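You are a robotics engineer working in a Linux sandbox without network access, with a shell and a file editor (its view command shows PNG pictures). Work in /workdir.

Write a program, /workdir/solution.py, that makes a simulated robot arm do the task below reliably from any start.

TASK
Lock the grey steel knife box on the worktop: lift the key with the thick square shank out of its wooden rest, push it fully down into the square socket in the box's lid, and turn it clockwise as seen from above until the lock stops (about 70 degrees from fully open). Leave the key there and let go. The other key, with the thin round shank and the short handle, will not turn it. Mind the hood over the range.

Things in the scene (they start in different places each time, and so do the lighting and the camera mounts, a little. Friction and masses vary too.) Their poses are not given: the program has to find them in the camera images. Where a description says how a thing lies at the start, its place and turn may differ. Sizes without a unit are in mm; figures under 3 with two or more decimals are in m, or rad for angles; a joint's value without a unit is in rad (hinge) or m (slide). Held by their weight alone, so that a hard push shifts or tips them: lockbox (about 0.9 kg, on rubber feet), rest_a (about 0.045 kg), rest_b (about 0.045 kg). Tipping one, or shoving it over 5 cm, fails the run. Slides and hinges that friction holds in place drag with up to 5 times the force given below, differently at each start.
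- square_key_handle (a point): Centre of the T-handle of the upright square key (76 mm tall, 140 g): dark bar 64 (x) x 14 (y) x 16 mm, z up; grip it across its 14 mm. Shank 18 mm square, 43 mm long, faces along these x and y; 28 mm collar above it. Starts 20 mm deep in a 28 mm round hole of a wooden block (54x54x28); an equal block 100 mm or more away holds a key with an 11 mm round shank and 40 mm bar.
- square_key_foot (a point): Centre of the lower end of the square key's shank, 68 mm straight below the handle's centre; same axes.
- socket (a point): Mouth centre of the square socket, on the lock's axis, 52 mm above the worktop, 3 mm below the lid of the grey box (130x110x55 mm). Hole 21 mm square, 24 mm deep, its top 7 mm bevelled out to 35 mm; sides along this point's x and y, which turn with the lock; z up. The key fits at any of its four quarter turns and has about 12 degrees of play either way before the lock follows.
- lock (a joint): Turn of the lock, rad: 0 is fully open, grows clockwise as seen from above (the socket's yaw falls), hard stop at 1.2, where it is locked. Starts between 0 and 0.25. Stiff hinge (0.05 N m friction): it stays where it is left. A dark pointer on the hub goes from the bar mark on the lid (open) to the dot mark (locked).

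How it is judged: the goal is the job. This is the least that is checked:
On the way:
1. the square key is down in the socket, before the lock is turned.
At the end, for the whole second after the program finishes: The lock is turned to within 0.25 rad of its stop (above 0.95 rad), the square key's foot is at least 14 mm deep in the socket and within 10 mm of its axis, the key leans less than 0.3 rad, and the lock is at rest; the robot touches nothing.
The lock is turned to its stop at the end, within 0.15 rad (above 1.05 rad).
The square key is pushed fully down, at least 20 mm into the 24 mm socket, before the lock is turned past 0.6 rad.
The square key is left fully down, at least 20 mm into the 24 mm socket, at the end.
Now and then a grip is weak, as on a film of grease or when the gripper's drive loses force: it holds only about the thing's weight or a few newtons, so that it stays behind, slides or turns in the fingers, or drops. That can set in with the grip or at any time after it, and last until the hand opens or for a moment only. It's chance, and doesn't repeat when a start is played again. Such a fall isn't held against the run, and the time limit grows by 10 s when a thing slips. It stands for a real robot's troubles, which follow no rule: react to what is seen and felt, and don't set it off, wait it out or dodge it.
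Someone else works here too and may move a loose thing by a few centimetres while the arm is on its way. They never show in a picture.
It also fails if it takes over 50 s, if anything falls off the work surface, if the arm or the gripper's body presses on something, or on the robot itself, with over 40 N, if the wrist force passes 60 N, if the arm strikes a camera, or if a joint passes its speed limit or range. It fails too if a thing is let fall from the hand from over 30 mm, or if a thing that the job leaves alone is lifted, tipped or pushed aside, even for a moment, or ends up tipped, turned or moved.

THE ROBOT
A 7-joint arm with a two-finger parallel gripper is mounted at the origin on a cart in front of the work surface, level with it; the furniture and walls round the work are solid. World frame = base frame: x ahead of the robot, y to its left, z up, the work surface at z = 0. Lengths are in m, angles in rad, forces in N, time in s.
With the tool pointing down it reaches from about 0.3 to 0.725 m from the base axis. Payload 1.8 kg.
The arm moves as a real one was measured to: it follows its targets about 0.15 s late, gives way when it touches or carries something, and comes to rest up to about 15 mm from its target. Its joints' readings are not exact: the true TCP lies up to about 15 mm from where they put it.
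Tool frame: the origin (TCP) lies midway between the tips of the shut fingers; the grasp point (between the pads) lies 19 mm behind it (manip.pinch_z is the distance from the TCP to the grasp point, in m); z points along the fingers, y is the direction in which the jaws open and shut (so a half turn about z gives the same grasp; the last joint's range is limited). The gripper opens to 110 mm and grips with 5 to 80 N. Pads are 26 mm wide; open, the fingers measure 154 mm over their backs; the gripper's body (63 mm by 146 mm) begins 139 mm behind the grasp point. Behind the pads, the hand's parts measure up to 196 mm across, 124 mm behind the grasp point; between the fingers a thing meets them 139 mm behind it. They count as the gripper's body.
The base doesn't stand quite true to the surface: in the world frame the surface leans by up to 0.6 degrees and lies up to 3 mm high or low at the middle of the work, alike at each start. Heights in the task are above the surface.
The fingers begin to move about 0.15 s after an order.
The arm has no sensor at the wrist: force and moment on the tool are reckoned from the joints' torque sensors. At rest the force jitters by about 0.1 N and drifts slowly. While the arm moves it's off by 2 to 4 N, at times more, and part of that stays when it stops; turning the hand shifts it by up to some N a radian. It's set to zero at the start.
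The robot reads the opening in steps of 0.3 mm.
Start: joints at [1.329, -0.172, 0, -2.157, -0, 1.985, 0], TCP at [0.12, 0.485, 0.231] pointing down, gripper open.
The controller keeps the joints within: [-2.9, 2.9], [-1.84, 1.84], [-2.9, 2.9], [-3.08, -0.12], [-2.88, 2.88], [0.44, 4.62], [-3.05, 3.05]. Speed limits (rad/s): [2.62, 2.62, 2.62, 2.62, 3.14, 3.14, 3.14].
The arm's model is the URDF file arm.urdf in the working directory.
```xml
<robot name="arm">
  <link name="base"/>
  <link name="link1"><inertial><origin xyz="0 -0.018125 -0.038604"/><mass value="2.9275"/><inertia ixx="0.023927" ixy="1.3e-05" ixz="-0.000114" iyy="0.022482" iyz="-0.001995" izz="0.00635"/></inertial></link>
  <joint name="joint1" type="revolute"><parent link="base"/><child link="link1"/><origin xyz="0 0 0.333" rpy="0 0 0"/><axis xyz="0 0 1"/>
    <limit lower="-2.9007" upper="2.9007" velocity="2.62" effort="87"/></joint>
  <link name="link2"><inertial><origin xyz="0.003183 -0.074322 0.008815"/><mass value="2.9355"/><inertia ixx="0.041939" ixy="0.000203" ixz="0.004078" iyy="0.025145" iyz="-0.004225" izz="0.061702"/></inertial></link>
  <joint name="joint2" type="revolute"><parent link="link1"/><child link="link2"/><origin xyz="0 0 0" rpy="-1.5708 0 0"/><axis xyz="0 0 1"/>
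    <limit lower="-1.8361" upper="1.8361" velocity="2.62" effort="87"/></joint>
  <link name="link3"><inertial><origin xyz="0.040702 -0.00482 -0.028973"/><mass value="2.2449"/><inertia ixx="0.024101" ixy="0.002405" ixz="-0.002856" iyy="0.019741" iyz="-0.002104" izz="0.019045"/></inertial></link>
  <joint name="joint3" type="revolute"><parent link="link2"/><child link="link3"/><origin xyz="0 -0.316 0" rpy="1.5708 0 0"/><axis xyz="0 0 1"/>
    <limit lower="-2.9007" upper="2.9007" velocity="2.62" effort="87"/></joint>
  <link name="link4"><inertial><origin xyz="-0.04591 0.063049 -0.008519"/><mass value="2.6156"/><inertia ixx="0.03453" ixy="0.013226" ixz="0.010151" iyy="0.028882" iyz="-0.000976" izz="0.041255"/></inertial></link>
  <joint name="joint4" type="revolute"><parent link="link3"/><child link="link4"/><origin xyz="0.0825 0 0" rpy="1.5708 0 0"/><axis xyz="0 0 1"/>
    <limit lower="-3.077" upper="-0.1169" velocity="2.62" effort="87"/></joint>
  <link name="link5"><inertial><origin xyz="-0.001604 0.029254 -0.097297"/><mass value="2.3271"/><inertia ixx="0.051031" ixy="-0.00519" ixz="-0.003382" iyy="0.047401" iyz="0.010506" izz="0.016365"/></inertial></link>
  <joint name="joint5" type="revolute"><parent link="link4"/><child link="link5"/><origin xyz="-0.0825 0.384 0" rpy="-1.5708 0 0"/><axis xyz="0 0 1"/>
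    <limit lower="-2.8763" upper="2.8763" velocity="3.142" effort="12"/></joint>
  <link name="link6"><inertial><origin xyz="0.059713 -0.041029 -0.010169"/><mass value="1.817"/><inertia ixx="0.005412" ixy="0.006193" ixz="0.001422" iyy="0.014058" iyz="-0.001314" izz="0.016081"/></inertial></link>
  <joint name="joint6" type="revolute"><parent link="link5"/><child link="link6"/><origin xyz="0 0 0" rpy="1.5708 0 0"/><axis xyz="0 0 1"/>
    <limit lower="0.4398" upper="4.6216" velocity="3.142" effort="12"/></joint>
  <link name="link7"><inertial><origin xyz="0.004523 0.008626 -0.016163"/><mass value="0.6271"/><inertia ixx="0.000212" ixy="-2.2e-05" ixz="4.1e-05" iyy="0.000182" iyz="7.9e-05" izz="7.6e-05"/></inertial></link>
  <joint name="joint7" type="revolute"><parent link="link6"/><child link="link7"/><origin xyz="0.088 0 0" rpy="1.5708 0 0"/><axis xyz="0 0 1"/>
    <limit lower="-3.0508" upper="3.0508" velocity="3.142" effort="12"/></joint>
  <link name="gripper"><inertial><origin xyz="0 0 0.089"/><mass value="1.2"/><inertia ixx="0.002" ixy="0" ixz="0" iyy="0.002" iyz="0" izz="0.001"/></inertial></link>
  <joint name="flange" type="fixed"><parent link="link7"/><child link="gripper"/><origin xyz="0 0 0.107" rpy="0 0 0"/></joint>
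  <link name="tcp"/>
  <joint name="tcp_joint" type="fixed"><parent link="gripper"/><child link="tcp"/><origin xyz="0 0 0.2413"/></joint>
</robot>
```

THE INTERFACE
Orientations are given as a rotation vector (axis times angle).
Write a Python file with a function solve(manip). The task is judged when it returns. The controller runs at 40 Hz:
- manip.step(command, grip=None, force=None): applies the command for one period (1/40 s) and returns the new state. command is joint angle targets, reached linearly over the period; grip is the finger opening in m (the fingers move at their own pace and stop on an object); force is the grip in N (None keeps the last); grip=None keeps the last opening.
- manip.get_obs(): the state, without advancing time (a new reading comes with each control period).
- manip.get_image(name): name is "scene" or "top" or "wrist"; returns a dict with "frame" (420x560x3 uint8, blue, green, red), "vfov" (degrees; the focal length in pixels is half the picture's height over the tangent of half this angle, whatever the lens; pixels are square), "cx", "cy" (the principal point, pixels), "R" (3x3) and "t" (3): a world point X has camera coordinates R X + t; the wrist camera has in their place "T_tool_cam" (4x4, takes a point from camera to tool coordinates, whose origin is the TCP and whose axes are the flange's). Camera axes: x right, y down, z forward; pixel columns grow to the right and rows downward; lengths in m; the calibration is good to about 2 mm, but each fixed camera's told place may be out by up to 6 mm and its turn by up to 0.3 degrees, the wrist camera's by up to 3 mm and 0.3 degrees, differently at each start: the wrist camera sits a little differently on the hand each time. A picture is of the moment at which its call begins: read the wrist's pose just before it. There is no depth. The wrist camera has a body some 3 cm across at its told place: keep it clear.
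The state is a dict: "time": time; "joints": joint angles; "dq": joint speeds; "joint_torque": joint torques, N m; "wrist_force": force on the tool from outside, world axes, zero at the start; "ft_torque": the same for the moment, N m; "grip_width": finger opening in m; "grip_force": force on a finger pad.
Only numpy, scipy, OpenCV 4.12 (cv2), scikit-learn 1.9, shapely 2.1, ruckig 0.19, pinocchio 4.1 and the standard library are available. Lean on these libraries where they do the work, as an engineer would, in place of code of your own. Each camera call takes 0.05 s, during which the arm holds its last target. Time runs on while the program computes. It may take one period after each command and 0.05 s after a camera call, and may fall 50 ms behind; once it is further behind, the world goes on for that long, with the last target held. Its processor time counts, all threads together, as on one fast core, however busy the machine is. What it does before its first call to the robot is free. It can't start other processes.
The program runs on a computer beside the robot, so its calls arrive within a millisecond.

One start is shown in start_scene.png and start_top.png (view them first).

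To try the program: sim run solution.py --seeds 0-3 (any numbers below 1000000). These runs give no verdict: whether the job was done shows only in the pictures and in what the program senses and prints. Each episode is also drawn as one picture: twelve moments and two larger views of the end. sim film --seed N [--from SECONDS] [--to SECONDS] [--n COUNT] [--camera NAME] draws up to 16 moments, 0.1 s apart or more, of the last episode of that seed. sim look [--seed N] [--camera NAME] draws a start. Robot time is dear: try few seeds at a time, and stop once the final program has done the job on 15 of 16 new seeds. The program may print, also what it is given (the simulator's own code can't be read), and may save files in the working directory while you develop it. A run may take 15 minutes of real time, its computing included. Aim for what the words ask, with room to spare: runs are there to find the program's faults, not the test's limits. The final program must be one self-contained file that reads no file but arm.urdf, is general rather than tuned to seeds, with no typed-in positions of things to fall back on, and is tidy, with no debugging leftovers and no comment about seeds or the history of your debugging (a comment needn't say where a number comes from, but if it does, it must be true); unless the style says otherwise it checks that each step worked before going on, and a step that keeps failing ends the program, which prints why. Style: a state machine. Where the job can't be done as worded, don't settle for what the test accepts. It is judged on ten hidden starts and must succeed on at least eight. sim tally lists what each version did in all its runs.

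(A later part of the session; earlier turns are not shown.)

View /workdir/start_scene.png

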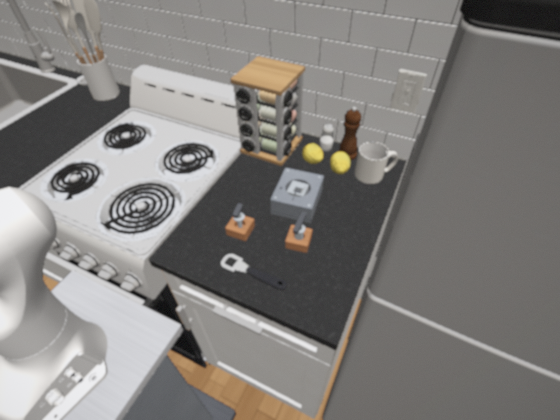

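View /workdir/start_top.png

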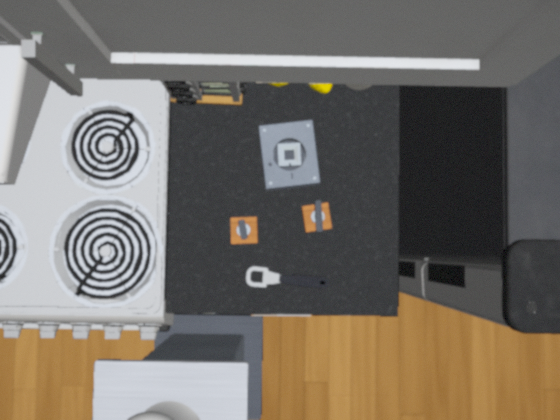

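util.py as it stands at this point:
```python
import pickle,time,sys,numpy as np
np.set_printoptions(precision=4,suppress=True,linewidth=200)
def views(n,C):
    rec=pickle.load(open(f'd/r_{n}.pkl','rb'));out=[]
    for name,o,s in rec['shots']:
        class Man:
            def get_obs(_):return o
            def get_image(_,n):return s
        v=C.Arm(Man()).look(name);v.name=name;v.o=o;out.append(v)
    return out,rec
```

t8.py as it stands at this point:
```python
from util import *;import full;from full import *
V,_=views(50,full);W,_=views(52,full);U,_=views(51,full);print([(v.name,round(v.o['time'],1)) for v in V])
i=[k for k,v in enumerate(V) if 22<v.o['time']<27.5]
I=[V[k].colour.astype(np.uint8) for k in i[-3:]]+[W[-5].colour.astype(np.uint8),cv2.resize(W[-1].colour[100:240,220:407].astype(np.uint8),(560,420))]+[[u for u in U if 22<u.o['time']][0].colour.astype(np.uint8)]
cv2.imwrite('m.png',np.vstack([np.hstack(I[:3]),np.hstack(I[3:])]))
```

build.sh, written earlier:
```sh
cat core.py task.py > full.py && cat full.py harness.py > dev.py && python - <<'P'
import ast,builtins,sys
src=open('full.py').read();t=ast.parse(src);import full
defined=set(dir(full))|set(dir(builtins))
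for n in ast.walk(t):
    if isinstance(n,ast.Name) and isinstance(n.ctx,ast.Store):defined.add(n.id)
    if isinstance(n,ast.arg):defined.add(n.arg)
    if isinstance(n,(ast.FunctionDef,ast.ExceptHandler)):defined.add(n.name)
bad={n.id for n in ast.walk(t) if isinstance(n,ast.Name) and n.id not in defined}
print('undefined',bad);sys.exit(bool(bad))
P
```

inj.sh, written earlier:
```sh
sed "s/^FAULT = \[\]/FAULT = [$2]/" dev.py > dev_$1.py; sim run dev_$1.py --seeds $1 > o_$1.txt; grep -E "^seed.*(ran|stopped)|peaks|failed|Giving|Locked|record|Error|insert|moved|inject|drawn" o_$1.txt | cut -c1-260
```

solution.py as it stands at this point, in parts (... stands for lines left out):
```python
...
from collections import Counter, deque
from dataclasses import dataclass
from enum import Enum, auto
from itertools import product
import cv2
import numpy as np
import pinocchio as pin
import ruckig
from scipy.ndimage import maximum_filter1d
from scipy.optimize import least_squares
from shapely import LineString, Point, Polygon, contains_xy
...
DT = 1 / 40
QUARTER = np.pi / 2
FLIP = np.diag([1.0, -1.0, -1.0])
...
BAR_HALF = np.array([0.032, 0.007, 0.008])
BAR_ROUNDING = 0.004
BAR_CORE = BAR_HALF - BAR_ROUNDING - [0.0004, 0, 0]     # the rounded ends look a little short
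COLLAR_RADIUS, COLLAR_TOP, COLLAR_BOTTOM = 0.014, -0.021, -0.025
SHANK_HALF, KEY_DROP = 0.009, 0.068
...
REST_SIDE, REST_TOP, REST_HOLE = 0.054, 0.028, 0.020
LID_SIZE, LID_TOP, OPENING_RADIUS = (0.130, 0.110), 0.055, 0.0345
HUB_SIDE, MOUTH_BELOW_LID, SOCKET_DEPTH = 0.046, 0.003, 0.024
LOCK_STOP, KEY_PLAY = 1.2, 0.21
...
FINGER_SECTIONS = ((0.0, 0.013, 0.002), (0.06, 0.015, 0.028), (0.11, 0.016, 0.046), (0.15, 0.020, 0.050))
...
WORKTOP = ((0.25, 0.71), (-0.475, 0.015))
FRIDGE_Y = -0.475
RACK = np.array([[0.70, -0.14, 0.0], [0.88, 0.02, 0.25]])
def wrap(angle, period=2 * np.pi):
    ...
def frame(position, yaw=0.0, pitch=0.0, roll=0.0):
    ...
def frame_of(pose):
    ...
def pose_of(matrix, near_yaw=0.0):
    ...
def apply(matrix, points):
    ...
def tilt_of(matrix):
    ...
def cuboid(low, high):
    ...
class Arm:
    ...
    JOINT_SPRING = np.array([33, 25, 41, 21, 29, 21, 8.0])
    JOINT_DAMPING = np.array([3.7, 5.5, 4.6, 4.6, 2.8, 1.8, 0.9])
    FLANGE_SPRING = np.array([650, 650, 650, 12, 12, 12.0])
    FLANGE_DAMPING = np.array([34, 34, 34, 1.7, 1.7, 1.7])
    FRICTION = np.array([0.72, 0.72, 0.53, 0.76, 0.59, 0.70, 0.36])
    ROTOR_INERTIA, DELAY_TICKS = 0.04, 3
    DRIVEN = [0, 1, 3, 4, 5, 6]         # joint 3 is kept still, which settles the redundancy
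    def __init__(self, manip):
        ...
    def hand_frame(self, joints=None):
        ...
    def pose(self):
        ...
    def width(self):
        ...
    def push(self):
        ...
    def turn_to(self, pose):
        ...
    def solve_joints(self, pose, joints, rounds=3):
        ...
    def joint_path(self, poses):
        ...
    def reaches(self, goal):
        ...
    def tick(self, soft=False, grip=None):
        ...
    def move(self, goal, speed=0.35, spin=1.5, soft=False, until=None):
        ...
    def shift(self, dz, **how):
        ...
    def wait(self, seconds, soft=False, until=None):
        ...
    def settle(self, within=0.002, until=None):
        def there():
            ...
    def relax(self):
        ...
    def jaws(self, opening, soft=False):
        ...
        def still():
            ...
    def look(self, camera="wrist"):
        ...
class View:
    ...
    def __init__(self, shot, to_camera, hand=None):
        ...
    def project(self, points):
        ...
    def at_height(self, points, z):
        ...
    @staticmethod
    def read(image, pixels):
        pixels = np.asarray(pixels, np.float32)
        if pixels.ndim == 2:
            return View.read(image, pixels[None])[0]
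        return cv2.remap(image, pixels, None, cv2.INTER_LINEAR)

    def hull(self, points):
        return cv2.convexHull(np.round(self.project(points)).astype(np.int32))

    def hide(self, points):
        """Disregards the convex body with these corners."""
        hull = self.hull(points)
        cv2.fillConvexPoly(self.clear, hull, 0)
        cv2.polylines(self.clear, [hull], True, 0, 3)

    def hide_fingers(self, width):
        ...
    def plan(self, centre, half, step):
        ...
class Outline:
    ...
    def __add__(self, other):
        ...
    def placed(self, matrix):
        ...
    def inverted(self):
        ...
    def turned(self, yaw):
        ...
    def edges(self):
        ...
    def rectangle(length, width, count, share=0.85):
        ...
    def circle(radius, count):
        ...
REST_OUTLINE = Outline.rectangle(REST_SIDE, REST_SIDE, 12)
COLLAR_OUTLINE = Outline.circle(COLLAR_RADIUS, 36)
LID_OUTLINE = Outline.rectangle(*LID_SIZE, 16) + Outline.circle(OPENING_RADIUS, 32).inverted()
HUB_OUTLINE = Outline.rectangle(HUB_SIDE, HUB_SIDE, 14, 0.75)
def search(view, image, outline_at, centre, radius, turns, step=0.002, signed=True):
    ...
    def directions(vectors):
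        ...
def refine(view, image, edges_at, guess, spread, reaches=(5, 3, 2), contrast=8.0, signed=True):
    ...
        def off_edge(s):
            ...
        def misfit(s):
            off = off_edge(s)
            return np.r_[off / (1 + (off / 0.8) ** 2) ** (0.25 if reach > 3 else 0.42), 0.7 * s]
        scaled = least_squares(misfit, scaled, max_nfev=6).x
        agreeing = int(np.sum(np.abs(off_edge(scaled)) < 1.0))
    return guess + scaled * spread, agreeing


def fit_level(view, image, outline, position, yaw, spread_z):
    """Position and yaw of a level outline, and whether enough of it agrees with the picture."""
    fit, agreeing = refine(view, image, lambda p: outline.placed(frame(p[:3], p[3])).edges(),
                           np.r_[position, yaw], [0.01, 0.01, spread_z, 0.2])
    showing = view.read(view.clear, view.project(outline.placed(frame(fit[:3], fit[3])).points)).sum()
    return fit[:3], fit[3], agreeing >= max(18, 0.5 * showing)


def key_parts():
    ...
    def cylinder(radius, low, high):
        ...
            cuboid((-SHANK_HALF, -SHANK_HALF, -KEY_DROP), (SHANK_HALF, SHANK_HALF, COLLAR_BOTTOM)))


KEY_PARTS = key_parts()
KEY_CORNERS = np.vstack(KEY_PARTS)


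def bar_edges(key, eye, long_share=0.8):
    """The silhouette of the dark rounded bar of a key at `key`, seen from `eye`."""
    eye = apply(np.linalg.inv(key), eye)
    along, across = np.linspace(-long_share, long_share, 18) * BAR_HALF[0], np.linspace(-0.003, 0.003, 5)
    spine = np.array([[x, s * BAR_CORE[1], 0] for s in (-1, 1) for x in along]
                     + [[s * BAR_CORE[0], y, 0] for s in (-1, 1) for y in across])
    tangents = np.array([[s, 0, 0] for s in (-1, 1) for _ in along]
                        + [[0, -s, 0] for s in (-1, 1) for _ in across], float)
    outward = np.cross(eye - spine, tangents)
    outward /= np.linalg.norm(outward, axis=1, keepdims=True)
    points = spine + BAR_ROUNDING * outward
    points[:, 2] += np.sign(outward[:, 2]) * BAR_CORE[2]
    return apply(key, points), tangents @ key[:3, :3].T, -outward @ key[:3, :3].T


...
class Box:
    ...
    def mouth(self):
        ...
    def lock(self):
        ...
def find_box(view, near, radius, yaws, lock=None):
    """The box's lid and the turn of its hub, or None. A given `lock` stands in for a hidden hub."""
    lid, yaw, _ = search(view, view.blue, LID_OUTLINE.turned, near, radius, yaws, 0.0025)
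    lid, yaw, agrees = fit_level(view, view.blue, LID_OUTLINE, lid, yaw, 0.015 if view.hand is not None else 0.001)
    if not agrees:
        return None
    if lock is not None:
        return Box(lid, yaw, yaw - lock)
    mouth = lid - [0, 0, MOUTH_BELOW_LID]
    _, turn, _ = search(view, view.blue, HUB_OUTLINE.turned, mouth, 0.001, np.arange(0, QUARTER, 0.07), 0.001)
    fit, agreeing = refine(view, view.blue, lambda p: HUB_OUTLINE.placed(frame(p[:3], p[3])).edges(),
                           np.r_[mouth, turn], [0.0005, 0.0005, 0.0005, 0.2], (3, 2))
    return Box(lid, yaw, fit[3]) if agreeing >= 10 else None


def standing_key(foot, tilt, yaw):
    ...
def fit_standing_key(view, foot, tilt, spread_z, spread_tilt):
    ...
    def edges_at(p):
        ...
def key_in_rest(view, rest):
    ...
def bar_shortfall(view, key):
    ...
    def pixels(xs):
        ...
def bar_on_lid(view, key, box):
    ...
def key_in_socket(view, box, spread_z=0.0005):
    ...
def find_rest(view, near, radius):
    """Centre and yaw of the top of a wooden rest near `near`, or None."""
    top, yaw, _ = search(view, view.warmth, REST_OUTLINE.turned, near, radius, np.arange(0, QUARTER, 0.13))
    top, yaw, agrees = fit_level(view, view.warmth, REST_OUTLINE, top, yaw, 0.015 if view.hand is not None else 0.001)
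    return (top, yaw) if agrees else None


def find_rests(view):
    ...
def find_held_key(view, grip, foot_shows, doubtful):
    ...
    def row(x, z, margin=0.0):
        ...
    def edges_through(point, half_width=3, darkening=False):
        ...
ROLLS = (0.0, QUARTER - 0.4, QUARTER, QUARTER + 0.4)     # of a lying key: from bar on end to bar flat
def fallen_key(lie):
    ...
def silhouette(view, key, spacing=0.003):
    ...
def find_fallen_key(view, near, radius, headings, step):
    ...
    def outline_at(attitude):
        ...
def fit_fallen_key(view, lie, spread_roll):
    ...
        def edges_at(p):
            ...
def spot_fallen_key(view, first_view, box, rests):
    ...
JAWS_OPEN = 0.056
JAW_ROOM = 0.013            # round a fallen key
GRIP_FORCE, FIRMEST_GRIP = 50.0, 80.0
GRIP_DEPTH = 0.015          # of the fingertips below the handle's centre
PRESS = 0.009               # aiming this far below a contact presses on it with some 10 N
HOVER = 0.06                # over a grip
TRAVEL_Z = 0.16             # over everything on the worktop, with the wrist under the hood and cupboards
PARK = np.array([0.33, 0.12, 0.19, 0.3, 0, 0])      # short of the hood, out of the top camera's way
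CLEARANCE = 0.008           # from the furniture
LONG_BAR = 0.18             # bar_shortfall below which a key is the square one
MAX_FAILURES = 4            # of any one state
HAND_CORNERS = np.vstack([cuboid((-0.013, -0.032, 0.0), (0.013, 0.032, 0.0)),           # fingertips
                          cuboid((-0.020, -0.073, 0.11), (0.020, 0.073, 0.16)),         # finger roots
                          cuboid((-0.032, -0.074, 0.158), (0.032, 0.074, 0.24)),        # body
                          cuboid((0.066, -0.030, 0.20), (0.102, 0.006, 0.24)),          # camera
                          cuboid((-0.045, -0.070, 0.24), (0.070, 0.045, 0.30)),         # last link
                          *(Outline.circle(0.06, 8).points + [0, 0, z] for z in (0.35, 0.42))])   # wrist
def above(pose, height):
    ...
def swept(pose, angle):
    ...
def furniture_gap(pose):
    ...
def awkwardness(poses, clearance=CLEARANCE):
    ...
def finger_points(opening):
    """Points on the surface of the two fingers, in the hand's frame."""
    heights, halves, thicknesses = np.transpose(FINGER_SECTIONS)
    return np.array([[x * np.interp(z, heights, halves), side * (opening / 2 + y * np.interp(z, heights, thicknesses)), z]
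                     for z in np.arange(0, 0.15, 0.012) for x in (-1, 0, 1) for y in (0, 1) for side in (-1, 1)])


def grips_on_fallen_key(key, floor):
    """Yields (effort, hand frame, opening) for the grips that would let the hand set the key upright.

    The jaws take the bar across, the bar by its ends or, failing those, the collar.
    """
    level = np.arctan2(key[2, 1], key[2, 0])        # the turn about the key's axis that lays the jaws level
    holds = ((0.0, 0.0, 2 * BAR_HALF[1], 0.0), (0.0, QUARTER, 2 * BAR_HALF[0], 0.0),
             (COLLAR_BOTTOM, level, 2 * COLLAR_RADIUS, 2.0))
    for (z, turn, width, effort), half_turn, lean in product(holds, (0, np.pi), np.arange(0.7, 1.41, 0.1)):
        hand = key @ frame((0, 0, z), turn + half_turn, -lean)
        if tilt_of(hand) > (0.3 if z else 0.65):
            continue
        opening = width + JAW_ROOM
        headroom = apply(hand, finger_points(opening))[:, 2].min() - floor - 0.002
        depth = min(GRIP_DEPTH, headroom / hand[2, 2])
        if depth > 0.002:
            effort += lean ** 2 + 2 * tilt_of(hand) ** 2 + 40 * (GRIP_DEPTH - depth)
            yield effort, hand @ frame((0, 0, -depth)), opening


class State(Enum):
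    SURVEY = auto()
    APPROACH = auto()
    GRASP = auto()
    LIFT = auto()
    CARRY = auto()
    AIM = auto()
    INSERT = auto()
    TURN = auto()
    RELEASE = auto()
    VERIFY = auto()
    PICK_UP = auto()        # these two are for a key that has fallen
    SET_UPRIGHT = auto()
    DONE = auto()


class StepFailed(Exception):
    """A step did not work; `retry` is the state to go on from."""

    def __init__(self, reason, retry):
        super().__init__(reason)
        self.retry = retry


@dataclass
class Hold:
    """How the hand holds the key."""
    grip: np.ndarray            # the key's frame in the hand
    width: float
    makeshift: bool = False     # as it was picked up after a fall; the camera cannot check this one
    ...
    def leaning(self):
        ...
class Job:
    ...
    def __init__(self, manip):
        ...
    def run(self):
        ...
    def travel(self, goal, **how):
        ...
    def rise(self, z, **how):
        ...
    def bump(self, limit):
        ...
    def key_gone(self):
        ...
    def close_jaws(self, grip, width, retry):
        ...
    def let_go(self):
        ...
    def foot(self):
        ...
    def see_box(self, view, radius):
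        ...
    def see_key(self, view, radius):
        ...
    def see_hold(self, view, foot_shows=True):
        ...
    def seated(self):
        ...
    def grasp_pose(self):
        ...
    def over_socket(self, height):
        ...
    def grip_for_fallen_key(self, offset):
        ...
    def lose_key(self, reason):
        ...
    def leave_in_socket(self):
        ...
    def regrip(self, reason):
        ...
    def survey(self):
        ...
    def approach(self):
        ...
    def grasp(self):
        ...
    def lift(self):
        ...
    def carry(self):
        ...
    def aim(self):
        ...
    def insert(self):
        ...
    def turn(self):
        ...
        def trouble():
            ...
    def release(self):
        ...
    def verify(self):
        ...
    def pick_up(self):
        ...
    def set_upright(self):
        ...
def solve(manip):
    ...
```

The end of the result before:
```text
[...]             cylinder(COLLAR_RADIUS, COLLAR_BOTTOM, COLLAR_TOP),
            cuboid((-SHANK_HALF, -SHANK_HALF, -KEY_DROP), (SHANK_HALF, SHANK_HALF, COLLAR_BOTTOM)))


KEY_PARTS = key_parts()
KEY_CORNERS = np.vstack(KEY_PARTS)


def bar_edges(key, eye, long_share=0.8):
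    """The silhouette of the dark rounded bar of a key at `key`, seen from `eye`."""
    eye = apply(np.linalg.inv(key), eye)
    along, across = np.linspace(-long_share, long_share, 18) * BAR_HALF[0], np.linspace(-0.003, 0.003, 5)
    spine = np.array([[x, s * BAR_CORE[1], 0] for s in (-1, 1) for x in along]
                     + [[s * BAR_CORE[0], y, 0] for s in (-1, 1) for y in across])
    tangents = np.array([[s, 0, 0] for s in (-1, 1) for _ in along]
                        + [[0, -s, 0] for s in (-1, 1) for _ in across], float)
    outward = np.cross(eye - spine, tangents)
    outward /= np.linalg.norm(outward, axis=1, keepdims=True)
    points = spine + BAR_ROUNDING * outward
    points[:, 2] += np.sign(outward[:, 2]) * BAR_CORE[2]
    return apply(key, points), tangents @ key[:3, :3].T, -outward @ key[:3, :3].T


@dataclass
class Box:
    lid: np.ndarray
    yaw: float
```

```bash
cd /workdir; python - <<'E'
s=open('core.py').read()
s=s.replace(", 0.015 if view.hand is not None else 0.001)",")").replace("position, yaw, spread_z):\n    \"\"\"Position and yaw of a level outline, and whether enough of it agrees with the picture.\"\"\"\n","position, yaw):\n    \"\"\"Position and yaw of a level outline, and whether enough of it agrees with the picture.\"\"\"\n    spread_z = 0.001 if view.hand is None else 0.015        # the arm is unsure of its own height\n")
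s=s.replace('''    def hull(self, points):
        return cv2.convexHull(np.round(self.project(points)).astype(np.int32))

''','').replace("hull = self.hull(points)","hull = cv2.convexHull(np.round(self.project(points)).astype(np.int32))")
s=s.replace("def bar_edges(key, eye, long_share=0.8)","def bar_edges(key, eye)").replace("-long_share, long_share","-0.8, 0.8")
open('core.py','w').write(s)
s=open('task.py').read()
s=s.replace('''    return np.array([[x * np.interp(z, heights, halves), side * (opening / 2 + y * np.interp(z, heights, thicknesses)), z]
                     for z in np.arange(0, 0.15, 0.012) for x in (-1, 0, 1) for y in (0, 1) for side in (-1, 1)])''','''    return np.array([[x * np.interp(z, heights, halves),
                      side * (opening / 2 + y * np.interp(z, heights, thicknesses)), z]
                     for z in np.arange(0, 0.15, 0.012) for x in (-1, 0, 1) for y in (0, 1) for side in (-1, 1)])''')
s=s.replace('''            effort += lean ** 2 + 2 * tilt_of(hand) ** 2 + 40 * (GRIP_DEPTH - depth)
            yield effort, hand''','''            effort = penalty + lean ** 2 + 2 * tilt_of(hand) ** 2 + 40 * (GRIP_DEPTH - depth)
            yield effort, hand''').replace("(z, turn, width, effort), half","(z, turn, width, penalty), half")
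s=s.replace("# as it was picked up after a fall; the camera cannot check this one","# picked up after a fall; such a grip is not checked by camera")
open('task.py','w').write(s)
E
bash build.sh && python t7.py >/dev/null && { bash inj.sh 10 "('carry',1.05,.018,.4)";  bash inj.sh 12 "('carry',.95,.018,.4)"; bash inj.sh 37 "('aim',0.0,.018,.4)"; }; sed -n 438,720p solution.py
```

```text
undefined set()
seed 10: ran (38.83 s, 2.43 s of it while the program computed)
  peaks (forces smoothed over 0.04 s; joint_speed as a share of its limit): {'wrist_N': 11.08, 'joint_speed': 0.67}
    inject plan ('carry', 1.05, 0.018, 0.4)
      7.8 s  AIM failed: the key fell over the box
       DBG insert 0.02703017289470197 2.692016303712133 [-0.0024 -0.005  -0.027 ] -0.004375231483837311
       DBG insert 0.023349819096770336 9.509743333812068 [-0.0003  0.0007 -0.0233] -0.00886087148675474
    Locked: the lock stands at 1.19 rad with the key fully down.
    record 53
seed 10 drawn, picture: /workdir/pics/film_56_10.png
seed 12: ran (16.41 s, 5.41 s of it while the program computed)
  peaks (forces smoothed over 0.04 s; joint_speed as a share of its limit): {'wrist_N': 3.84, 'joint_speed': 0.54}
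    inject plan ('carry', 0.95, 0.018, 0.4)
       DBG grip moved [ 0.01   0.    -0.013  0.    -0.08   0.   ] 0.009316 0.0
      8.0 s  AIM failed: the key fell over the box
      9.7 s  SURVEY failed: the square key is not to be seen
     11.0 s  SURVEY failed: the square key is not to be seen
     12.3 s  SURVEY failed: the square key is not to be seen
     13.7 s  SURVEY failed: the square key is not to be seen
    Giving up: SURVEY keeps failing (the square key is not to be seen).
    record 54
seed 12 drawn, picture: /workdir/pics/film_57_12.png
seed 37: ran (21.06 s, 1.41 s of it while the program computed)
  peaks (forces smoothed over 0.04 s; joint_speed as a share of its limit): {'wrist_N': 13.15, 'joint_speed': 0.54}
    inject plan ('aim', 0.0, 0.018, 0.4)
       DBG grip moved [0.012 0.    0.001 0.    0.04  0.   ] 0.018084 0.0
      9.1 s  AIM failed: the key fell over the box
       DBG insert 0.024358977378866054 10.086631400210631 [ 0.0006  0.0011 -0.0244] -0.008818126038671492
    Locked: the lock stands at 1.21 rad with the key fully down.
    record 55
seed 37 drawn, picture: /workdir/pics/film_58_37.png
class Box:
    lid: np.ndarray
    yaw: float
    socket_yaw: float

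    @property
    def mouth(self):
        return self.lid - [0, 0, MOUTH_BELOW_LID]

    @property
    def lock(self):
        return LOCK_STOP / 2 + wrap(self.yaw - self.socket_yaw - LOCK_STOP / 2, QUARTER)


def find_box(view, near, radius, yaws, lock=None):
    """The box's lid and the turn of its hub, or None. A given `lock` stands in for a hidden hub."""
    lid, yaw, _ = search(view, view.blue, LID_OUTLINE.turned, near, radius, yaws, 0.0025)
    lid, yaw, agrees = fit_level(view, view.blue, LID_OUTLINE, lid, yaw, 0.015 if view.hand is not None else 0.001)
    if not agrees:
        return None
    if lock is not None:
        return Box(lid, yaw, yaw - lock)
    mouth = lid - [0, 0, MOUTH_BELOW_LID]
    _, turn, _ = search(view, view.blue, HUB_OUTLINE.turned, mouth, 0.001, np.arange(0, QUARTER, 0.07), 0.001)
    fit, agreeing = refine(view, view.blue, lambda p: HUB_OUTLINE.placed(frame(p[:3], p[3])).edges(),
                           np.r_[mouth, turn], [0.0005, 0.0005, 0.0005, 0.2], (3, 2))
    return Box(lid, yaw, fit[3]) if agreeing >= 10 else None


def standing_key(foot, tilt, yaw):
    """Frame of a key whose foot is at `foot` and whose axis leans by the rotation vector (*tilt, 0)."""
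    lean = np.eye(4)
    lean[:3, :3], lean[:3, 3] = pin.exp3(np.r_[tilt, 0.0]), foot
    return lean @ frame((0, 0, KEY_DROP), yaw)


def fit_standing_key(view, foot, tilt, spread_z, spread_tilt):
    """Frame of a key that stands at `foot`, leaning by about `tilt`, by its bar and collar (or None),
    and the count of edge points that agree."""
    strip = np.array([[x, y, 0.007] for x in np.linspace(-0.028, 0.028, 21) for y in (-0.003, 0.0, 0.003)])
    yaws = np.arange(-QUARTER, QUARTER, 0.04)
    strips = np.array([apply(standing_key(foot, tilt, yaw), strip) for yaw in yaws])
    colours = view.read(view.colour, view.project(strips))
    unlike = np.linalg.norm(colours - colours[0, len(strip) // 2], axis=2)
    yaw = yaws[np.argmin(np.minimum(unlike, 80).mean(1))]

    def edges_at(p):
        key = standing_key(p[:3], p[3:5], p[5])
        collar_edges = COLLAR_OUTLINE.placed(key @ frame((0, 0, COLLAR_TOP))).edges()
        return tuple(np.vstack(pair) for pair in zip(bar_edges(key, view.eye), collar_edges))
    fit, agreeing = refine(view, view.blue + view.red, edges_at, np.r_[foot, tilt, yaw],
                           [0.001, 0.001, spread_z, spread_tilt, spread_tilt, 0.3], (4, 2, 2), 25.0)
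    return standing_key(fit[:3], fit[3:5], fit[5]) if agreeing >= 14 else None, agreeing


def key_in_rest(view, rest):
    """Frame of the key in this rest, or None. One that has been let go of may lean in its hole."""
    foot, stem = rest - [0, 0, REST_HOLE], KEY_DROP + COLLAR_TOP
    collar, _, score = search(view, view.blue, COLLAR_OUTLINE.turned, foot + [0, 0, stem], 0.016, [0.0], 0.001)
    if score < 0.12:
        return None
    offset = (collar - foot)[:2]
    if np.linalg.norm(offset) < 0.005:
        return fit_standing_key(view, foot + np.r_[offset, 0], np.zeros(2), 0.0005, 0.01)[0]
    tilt = np.array([-offset[1], offset[0]]) / (stem - REST_HOLE / 2)
    foot = foot + np.r_[-offset * REST_HOLE / 2 / (stem - REST_HOLE / 2), SHANK_HALF * np.linalg.norm(tilt)]
    return fit_standing_key(view, foot, tilt, 0.001, 0.05)[0]


def bar_shortfall(view, key):
    """How much the colour where a long bar would end differs from the bar's own, as a share of it."""
    def pixels(xs):
        return view.project(apply(key, [[x, y, BAR_HALF[2]] for x in xs for y in (-0.0015, 0.0, 0.0015)]))
    middle = np.median(view.read(view.colour, pixels(np.linspace(-0.012, 0.012, 9))), 0)
    ends = [pixels(side * np.linspace(0.023, 0.027, 3)) for side in (-1, 1)]
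    unlike = [np.linalg.norm(view.read(view.colour, end).mean(0) - middle)
              for end in ends if view.read(view.clear, end).min() > 0.99]
    return float(np.mean(unlike) / np.linalg.norm(middle)) if unlike else np.inf


def bar_on_lid(view, key, box):
    """Whether the key's bar shows dark along its length against the box's lid."""
    bar = [[x, 0, 0] for x in np.linspace(-0.027, 0.027, 21)]
    lid = Outline.circle(OPENING_RADIUS + 0.012, 24).points + box.lid
    lightest = view.read(view.green, view.project(apply(key, bar))).max()
    return lightest < 0.75 * np.percentile(view.read(view.green, view.project(lid)), 75)


def key_in_socket(view, box, spread_z=0.0005):
    """Frame of the square key if it stands in the socket, leans in it or is caught in its mouth; else None."""
    ways = Outline.circle(1.0, 8).points[:, :2]
    for depth, tilts, spread in ((SOCKET_DEPTH, [np.zeros(2), *(0.14 * ways)], spread_z),
                                 (SOCKET_DEPTH / 2, 0.35 * ways, 0.008)):
        fits = [fit_standing_key(view, box.mouth - [0, 0, depth], tilt, spread, 0.05) for tilt in tilts]
        fits = [(key, agreeing - 25 * tilt_of(key)) for key, agreeing in fits
                if key is not None and bar_on_lid(view, key, box)]
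        if fits:
            return max(fits, key=lambda fit: fit[1])[0]
    return None


def find_rest(view, near, radius):
    """Centre and yaw of the top of a wooden rest near `near`, or None."""
    top, yaw, _ = search(view, view.warmth, REST_OUTLINE.turned, near, radius, np.arange(0, QUARTER, 0.13))
    top, yaw, agrees = fit_level(view, view.warmth, REST_OUTLINE, top, yaw, 0.015 if view.hand is not None else 0.001)
    return (top, yaw) if agrees else None


def find_rests(view):
    """Centres and yaws of the tops of all wooden rests in a picture from above."""
    step = 0.002
    grid, pixels = view.plan(np.r_[np.mean(WORKTOP, 1), REST_TOP], 0.25, step)
    blue, green, red = cv2.split(view.read(view.colour, pixels))
    inside = np.all((grid[..., :2] > np.min(WORKTOP, 1)) & (grid[..., :2] < np.max(WORKTOP, 1)), -1)
    wood = (inside & (red - blue > 40) & (red - green > 20)).astype(np.uint8)
    count, labels = cv2.connectedComponents(cv2.morphologyEx(wood, cv2.MORPH_CLOSE, np.ones((11, 11))))
    rests = []
    for label in range(1, count):
        blob = grid[labels == label]
        sides = cv2.minAreaRect(blob[:, :2].astype(np.float32))[1]
        if 0.75 * REST_SIDE < min(sides) and max(sides) < 1.5 * REST_SIDE:
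            rests.append(find_rest(view, blob.mean(0), 0.012))
    return [rest for rest in rests if rest is not None]


def find_held_key(view, grip, foot_shows, doubtful):
    """The key's frame in the hand, by the rows at which the bar's ends and the foot show.

    `grip` is where it was last. It is returned as it is if the bar's ends have not moved, nor,
    when it is `doubtful`, the foot. Returns None if no pose of the key accounts for the edges.
    """
    x0, y0, z0, _, pitch0, _ = pose_of(grip)
    pitches = 0.02 * np.arange(-20, 21) if foot_shows else np.zeros(1)
    dx, dz, turn = (a.ravel() for a in np.meshgrid(0.0005 * np.arange(-24, 25), 0.001 * np.arange(-22, 13), pitches))
    cos, sin = np.cos(pitch0 + turn), np.sin(pitch0 + turn)
    to_camera = view.to_camera @ view.hand
    all_rows = np.arange(len(view.colour))

    def row(x, z, margin=0.0):
        px, pz = x0 + dx + cos * x + sin * z, z0 + dz - sin * x + cos * z
        down, depth = (m[0] * px + m[1] * y0 + m[2] * pz + m[3] for m in to_camera[1:3])
        return view.focal * (down + margin) / depth + view.centre[1]

    def edges_through(point, half_width=3, darkening=False):
        column = round(view.project(apply(view.hand @ grip, point))[0])
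        change = np.gradient(view.colour[:, column - half_width:column + half_width + 1].mean(1), axis=0)
        slope = np.linalg.norm(np.minimum(change, 0) if darkening else change, axis=1)
        return slope / (maximum_filter1d(slope, 5) + 4)

    end, _, top = BAR_CORE
    front = np.minimum(row(end, top, -BAR_ROUNDING), row(end, -top, -BAR_ROUNDING))
    back = np.maximum(row(-end, top, BAR_ROUNDING), row(-end, -top, BAR_ROUNDING))
    ends = (np.interp(front, all_rows, edges_through([BAR_HALF[0], 0, 0], darkening=True))
            + np.interp(back, all_rows, edges_through([-BAR_HALF[0], 0, 0])))
    score = ends.copy()
    if foot_shows:      # as a plain strip beside the bar, from the collar up to an edge
        side = np.sign(apply(np.linalg.inv(view.hand @ grip), view.eye)[1])
        edges = edges_through([SHANK_HALF, side * (SHANK_HALF - 0.0015), -KEY_DROP], 1)
        clutter = np.cumsum(np.maximum(edges - 0.4, 0))
        foot, collar = row(SHANK_HALF, -KEY_DROP), row(COLLAR_RADIUS, COLLAR_BOTTOM)
        between = np.interp(collar - 2, all_rows, clutter) - np.interp(foot + 2, all_rows, clutter)
        score += (foot < collar - 2) * np.maximum(np.interp(foot, all_rows, edges) - 2 * np.maximum(between, 0), 0)
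    unmoved = (np.abs(dx) < 0.0031) & (np.abs(dz) < 0.0041) & (np.abs(turn) < 0.001)
    evidence = score if doubtful else ends
    if evidence[unmoved].max() > max(evidence.max() - 0.45, 0.9):
        return grip
    best = np.argmax(score - 0.4 * np.sqrt((dx / 0.01) ** 2 + (dz / 0.03) ** 2 + (turn / 0.2) ** 2))
    return frame((x0 + dx[best], y0, z0 + dz[best]), pitch=pitch0 + turn[best]) if score[best] > 0.9 else None


ROLLS = (0.0, QUARTER - 0.4, QUARTER, QUARTER + 0.4)     # of a lying key: from bar on end to bar flat


def fallen_key(lie):
    """Frame of a key that lies on its foot's edge and on its collar or bar.

    `lie` is x and y of the collar, the height of what it lies on, the foot's heading, and the roll about its axis.
    """
    heading, roll = lie[3:]
    sag, along = KEY_CORNERS[:, :2] @ [-np.cos(roll), np.sin(roll)], KEY_CORNERS[:, 2] + KEY_DROP
    foot = along < 1e-6
    slope = np.arctan2(sag[~foot] - sag[foot].max(), along[~foot]).max()
    key = frame((0, 0, 0), heading, slope - QUARTER) @ frame((0, 0, -COLLAR_TOP), roll)
    key[:3, 3] += lie[:3] - [0, 0, apply(key, KEY_CORNERS)[:, 2].min()]
    return key


def silhouette(view, key, spacing=0.003):
    """Points on the outer edge of the key as it is seen, and the edge's direction at each, in the key's frame."""
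    shadows = [view.project(apply(key, part)).astype(np.float32) for part in KEY_PARTS]
    hulls = [cv2.convexHull(shadow, returnPoints=False)[:, 0] for shadow in shadows]
    points, tangents = [], []
    for part, hull in zip(KEY_PARTS, hulls):
        starts, sides = part[hull], part[np.roll(hull, -1)] - part[hull]
        lengths = np.linalg.norm(sides, axis=1)
        ends = np.cumsum(lengths)
        along = np.arange(spacing / 2, ends[-1], spacing)
        side = np.searchsorted(ends, along)
        tangents.append(sides[side] / lengths[side, None])
        points.append(starts[side] + tangents[-1] * (along - (ends - lengths)[side])[:, None])
    points, tangents = np.vstack(points), np.vstack(tangents)
    pixels, outer = view.project(apply(key, points)), np.ones(len(points), bool)
    for shadow, hull in zip(shadows, hulls):
        outer &= ~contains_xy(Polygon(shadow[hull]).buffer(-0.1), pixels)
    return points[outer], tangents[outer]


def find_fallen_key(view, near, radius, headings, step):
    """How a key lies within `radius` of `near`, on that height, roughly; and a score up to 1."""
    level = near + [0, 0, 0.012]

    def outline_at(attitude):
        key = fallen_key(np.r_[near, attitude])
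        points, tangents = silhouette(view, key)
        here, ahead = (view.at_height(apply(key, p), level[2]) for p in (points, points + 0.001 * tangents))
        normals = np.cross(ahead - here, [0, 0, 1])
        return Outline(here - level, normals / (np.linalg.norm(normals, axis=1, keepdims=True) + 1e-9))
    for _ in range(2):
        place, attitude, score = search(view, view.green, outline_at, level, radius,
                                        list(product(headings, ROLLS)), step, signed=False)
        lie = np.r_[place - level + near, attitude]
        bar, shank = view.read(view.green, view.project(apply(fallen_key(lie), [[0, 0, 0.003], [0, 0, -0.045]])))
        if shank > bar:
            return lie, score
        headings = attitude[0] + np.pi + np.arange(-0.3, 0.31, 0.1)     # it was found end for end
    return lie, 0.0


def fit_fallen_key(view, lie, spread_roll):
    """How the key lies, refined in a wrist picture; and the count of edge points that agree."""
    for reaches in ((6, 4), (3, 2)):
        points, tangents = silhouette(view, fallen_key(lie), 0.002)

        def edges_at(p):
            key = fallen_key(p)
            placed, along = apply(key, points), tangents @ key[:3, :3].T
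            return placed, along, np.cross(along, view.eye - placed)
        lie, agreeing = refine(view, view.green, edges_at, lie, [0.005, 0.005, 0.0001, 0.1, spread_roll],
                               reaches, 5.0, signed=False)
    return lie, agreeing


def spot_fallen_key(view, first_view, box, rests):
    """How the key lies, sought among what has changed since the first top picture; or None."""
    change = cv2.blur(np.abs(view.colour - first_view.colour).max(2), (3, 3)) > 12
    view.clear = cv2.dilate(change.astype(np.float32), np.ones((7, 7)))
    for rest in rests:
        view.hide(rest + cuboid((-0.02, -0.02, 0), (0.02, 0.02, 0)))
    headings, changed = np.arange(-np.pi, np.pi, 0.18), view.clear.copy()
    view.hide(apply(frame(box.lid, box.yaw), cuboid(np.r_[LID_SIZE, 2 * LID_TOP] / -2, np.r_[LID_SIZE, 0] / 2)))
    lie, score = find_fallen_key(view, np.r_[np.mean(WORKTOP, 1), 0.0], 0.21, headings, 0.003)
    if score > 0.25:
        return lie
    view.clear = changed
    lie, score = find_fallen_key(view, box.lid, 0.055, headings, 0.002)
    return lie if score > 0.2 and bar_on_lid(view, fallen_key(lie), box) else None


# ---------------------------------------------------------------------------------------- the job

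JAWS_OPEN = 0.056
JAW_ROOM = 0.013            # round a fallen key
GRIP_FORCE, FIRMEST_GRIP = 50.0, 80.0
GRIP_DEPTH = 0.015          # of the fingertips below the handle's centre
PRESS = 0.009               # aiming this far below a contact presses on it with some 10 N
HOVER = 0.06                # over a grip
TRAVEL_Z = 0.16             # over everything on the worktop, with the wrist under the hood and cupboards
PARK = np.array([0.33, 0.12, 0.19, 0.3, 0, 0])      # short of the hood, out of the top camera's way
CLEARANCE = 0.008           # from the furniture
LONG_BAR = 0.18             # bar_shortfall below which a key is the square one
MAX_FAILURES = 4            # of any one state

HAND_CORNERS = np.vstack([cuboid((-0.013, -0.032, 0.0), (0.013, 0.032, 0.0)),           # fingertips
                          cuboid((-0.020, -0.073, 0.11), (0.020, 0.073, 0.16)),         # finger roots
                          cuboid((-0.032, -0.074, 0.158), (0.032, 0.074, 0.24)),        # body
                          cuboid((0.066, -0.030, 0.20), (0.102, 0.006, 0.24)),          # camera
                          cuboid((-0.045, -0.070, 0.24), (0.070, 0.045, 0.30)),         # last link
                          *(Outline.circle(0.06, 8).points + [0, 0, z] for z in (0.35, 0.42))])   # wrist


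def above(pose, height):
    return pose + [0, 0, height, 0, 0, 0]
```

```bash
cd /workdir; cat > t8.py <<'E'
from util import *;import full;from full import *
W,_=views(54,full)
cv2.imwrite('m.png',np.hstack([W[-5].colour.astype(np.uint8),cv2.resize(W[-1].colour[120:260,160:347].astype(np.uint8),(560,420),interpolation=cv2.INTER_CUBIC)]))
v=W[-1];b=find_box(v,np.r_[np.mean(WORKTOP, 1), LID_TOP], 0.2, np.arange(-.5,.5,.1));print(b)
o=full.find_fallen_key
def f(*a):r=o(*a);print(r,bar_on_lid(v,fallen_key(r[0]),b));return r
full.find_fallen_key=f;spot_fallen_key(v,W[0],b,[r for r,_ in find_rests(v)])
E
python t8.py
```

View /workdir/m.png

```text
Box(lid=array([ 0.4884, -0.1706,  0.0554]), yaw=np.float64(-0.1971503210121426), socket_yaw=np.float64(1.1339738608684273))
(array([ 0.447, -0.242,  0.   ,  3.08 ,  0.   ]), 0.0) True
(array([ 0.4564, -0.2086,  0.0554,  1.5384,  1.1708]), 0.18744556605815887) True
```

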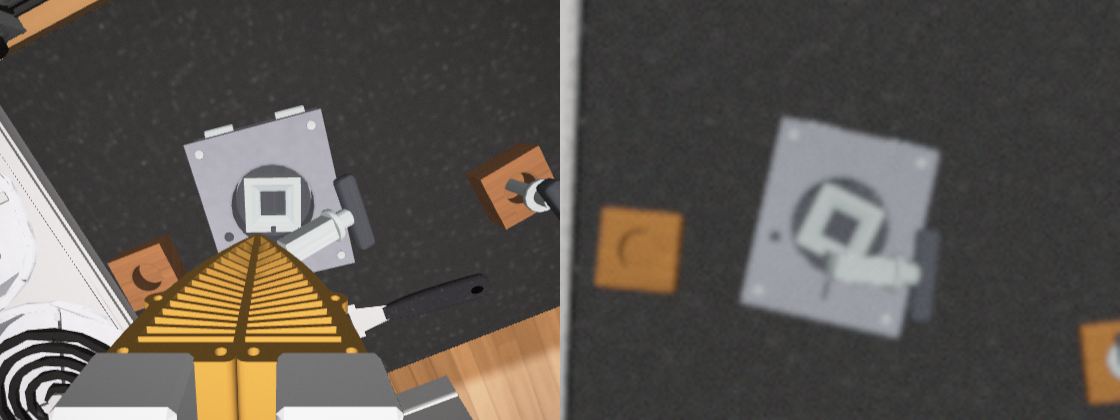

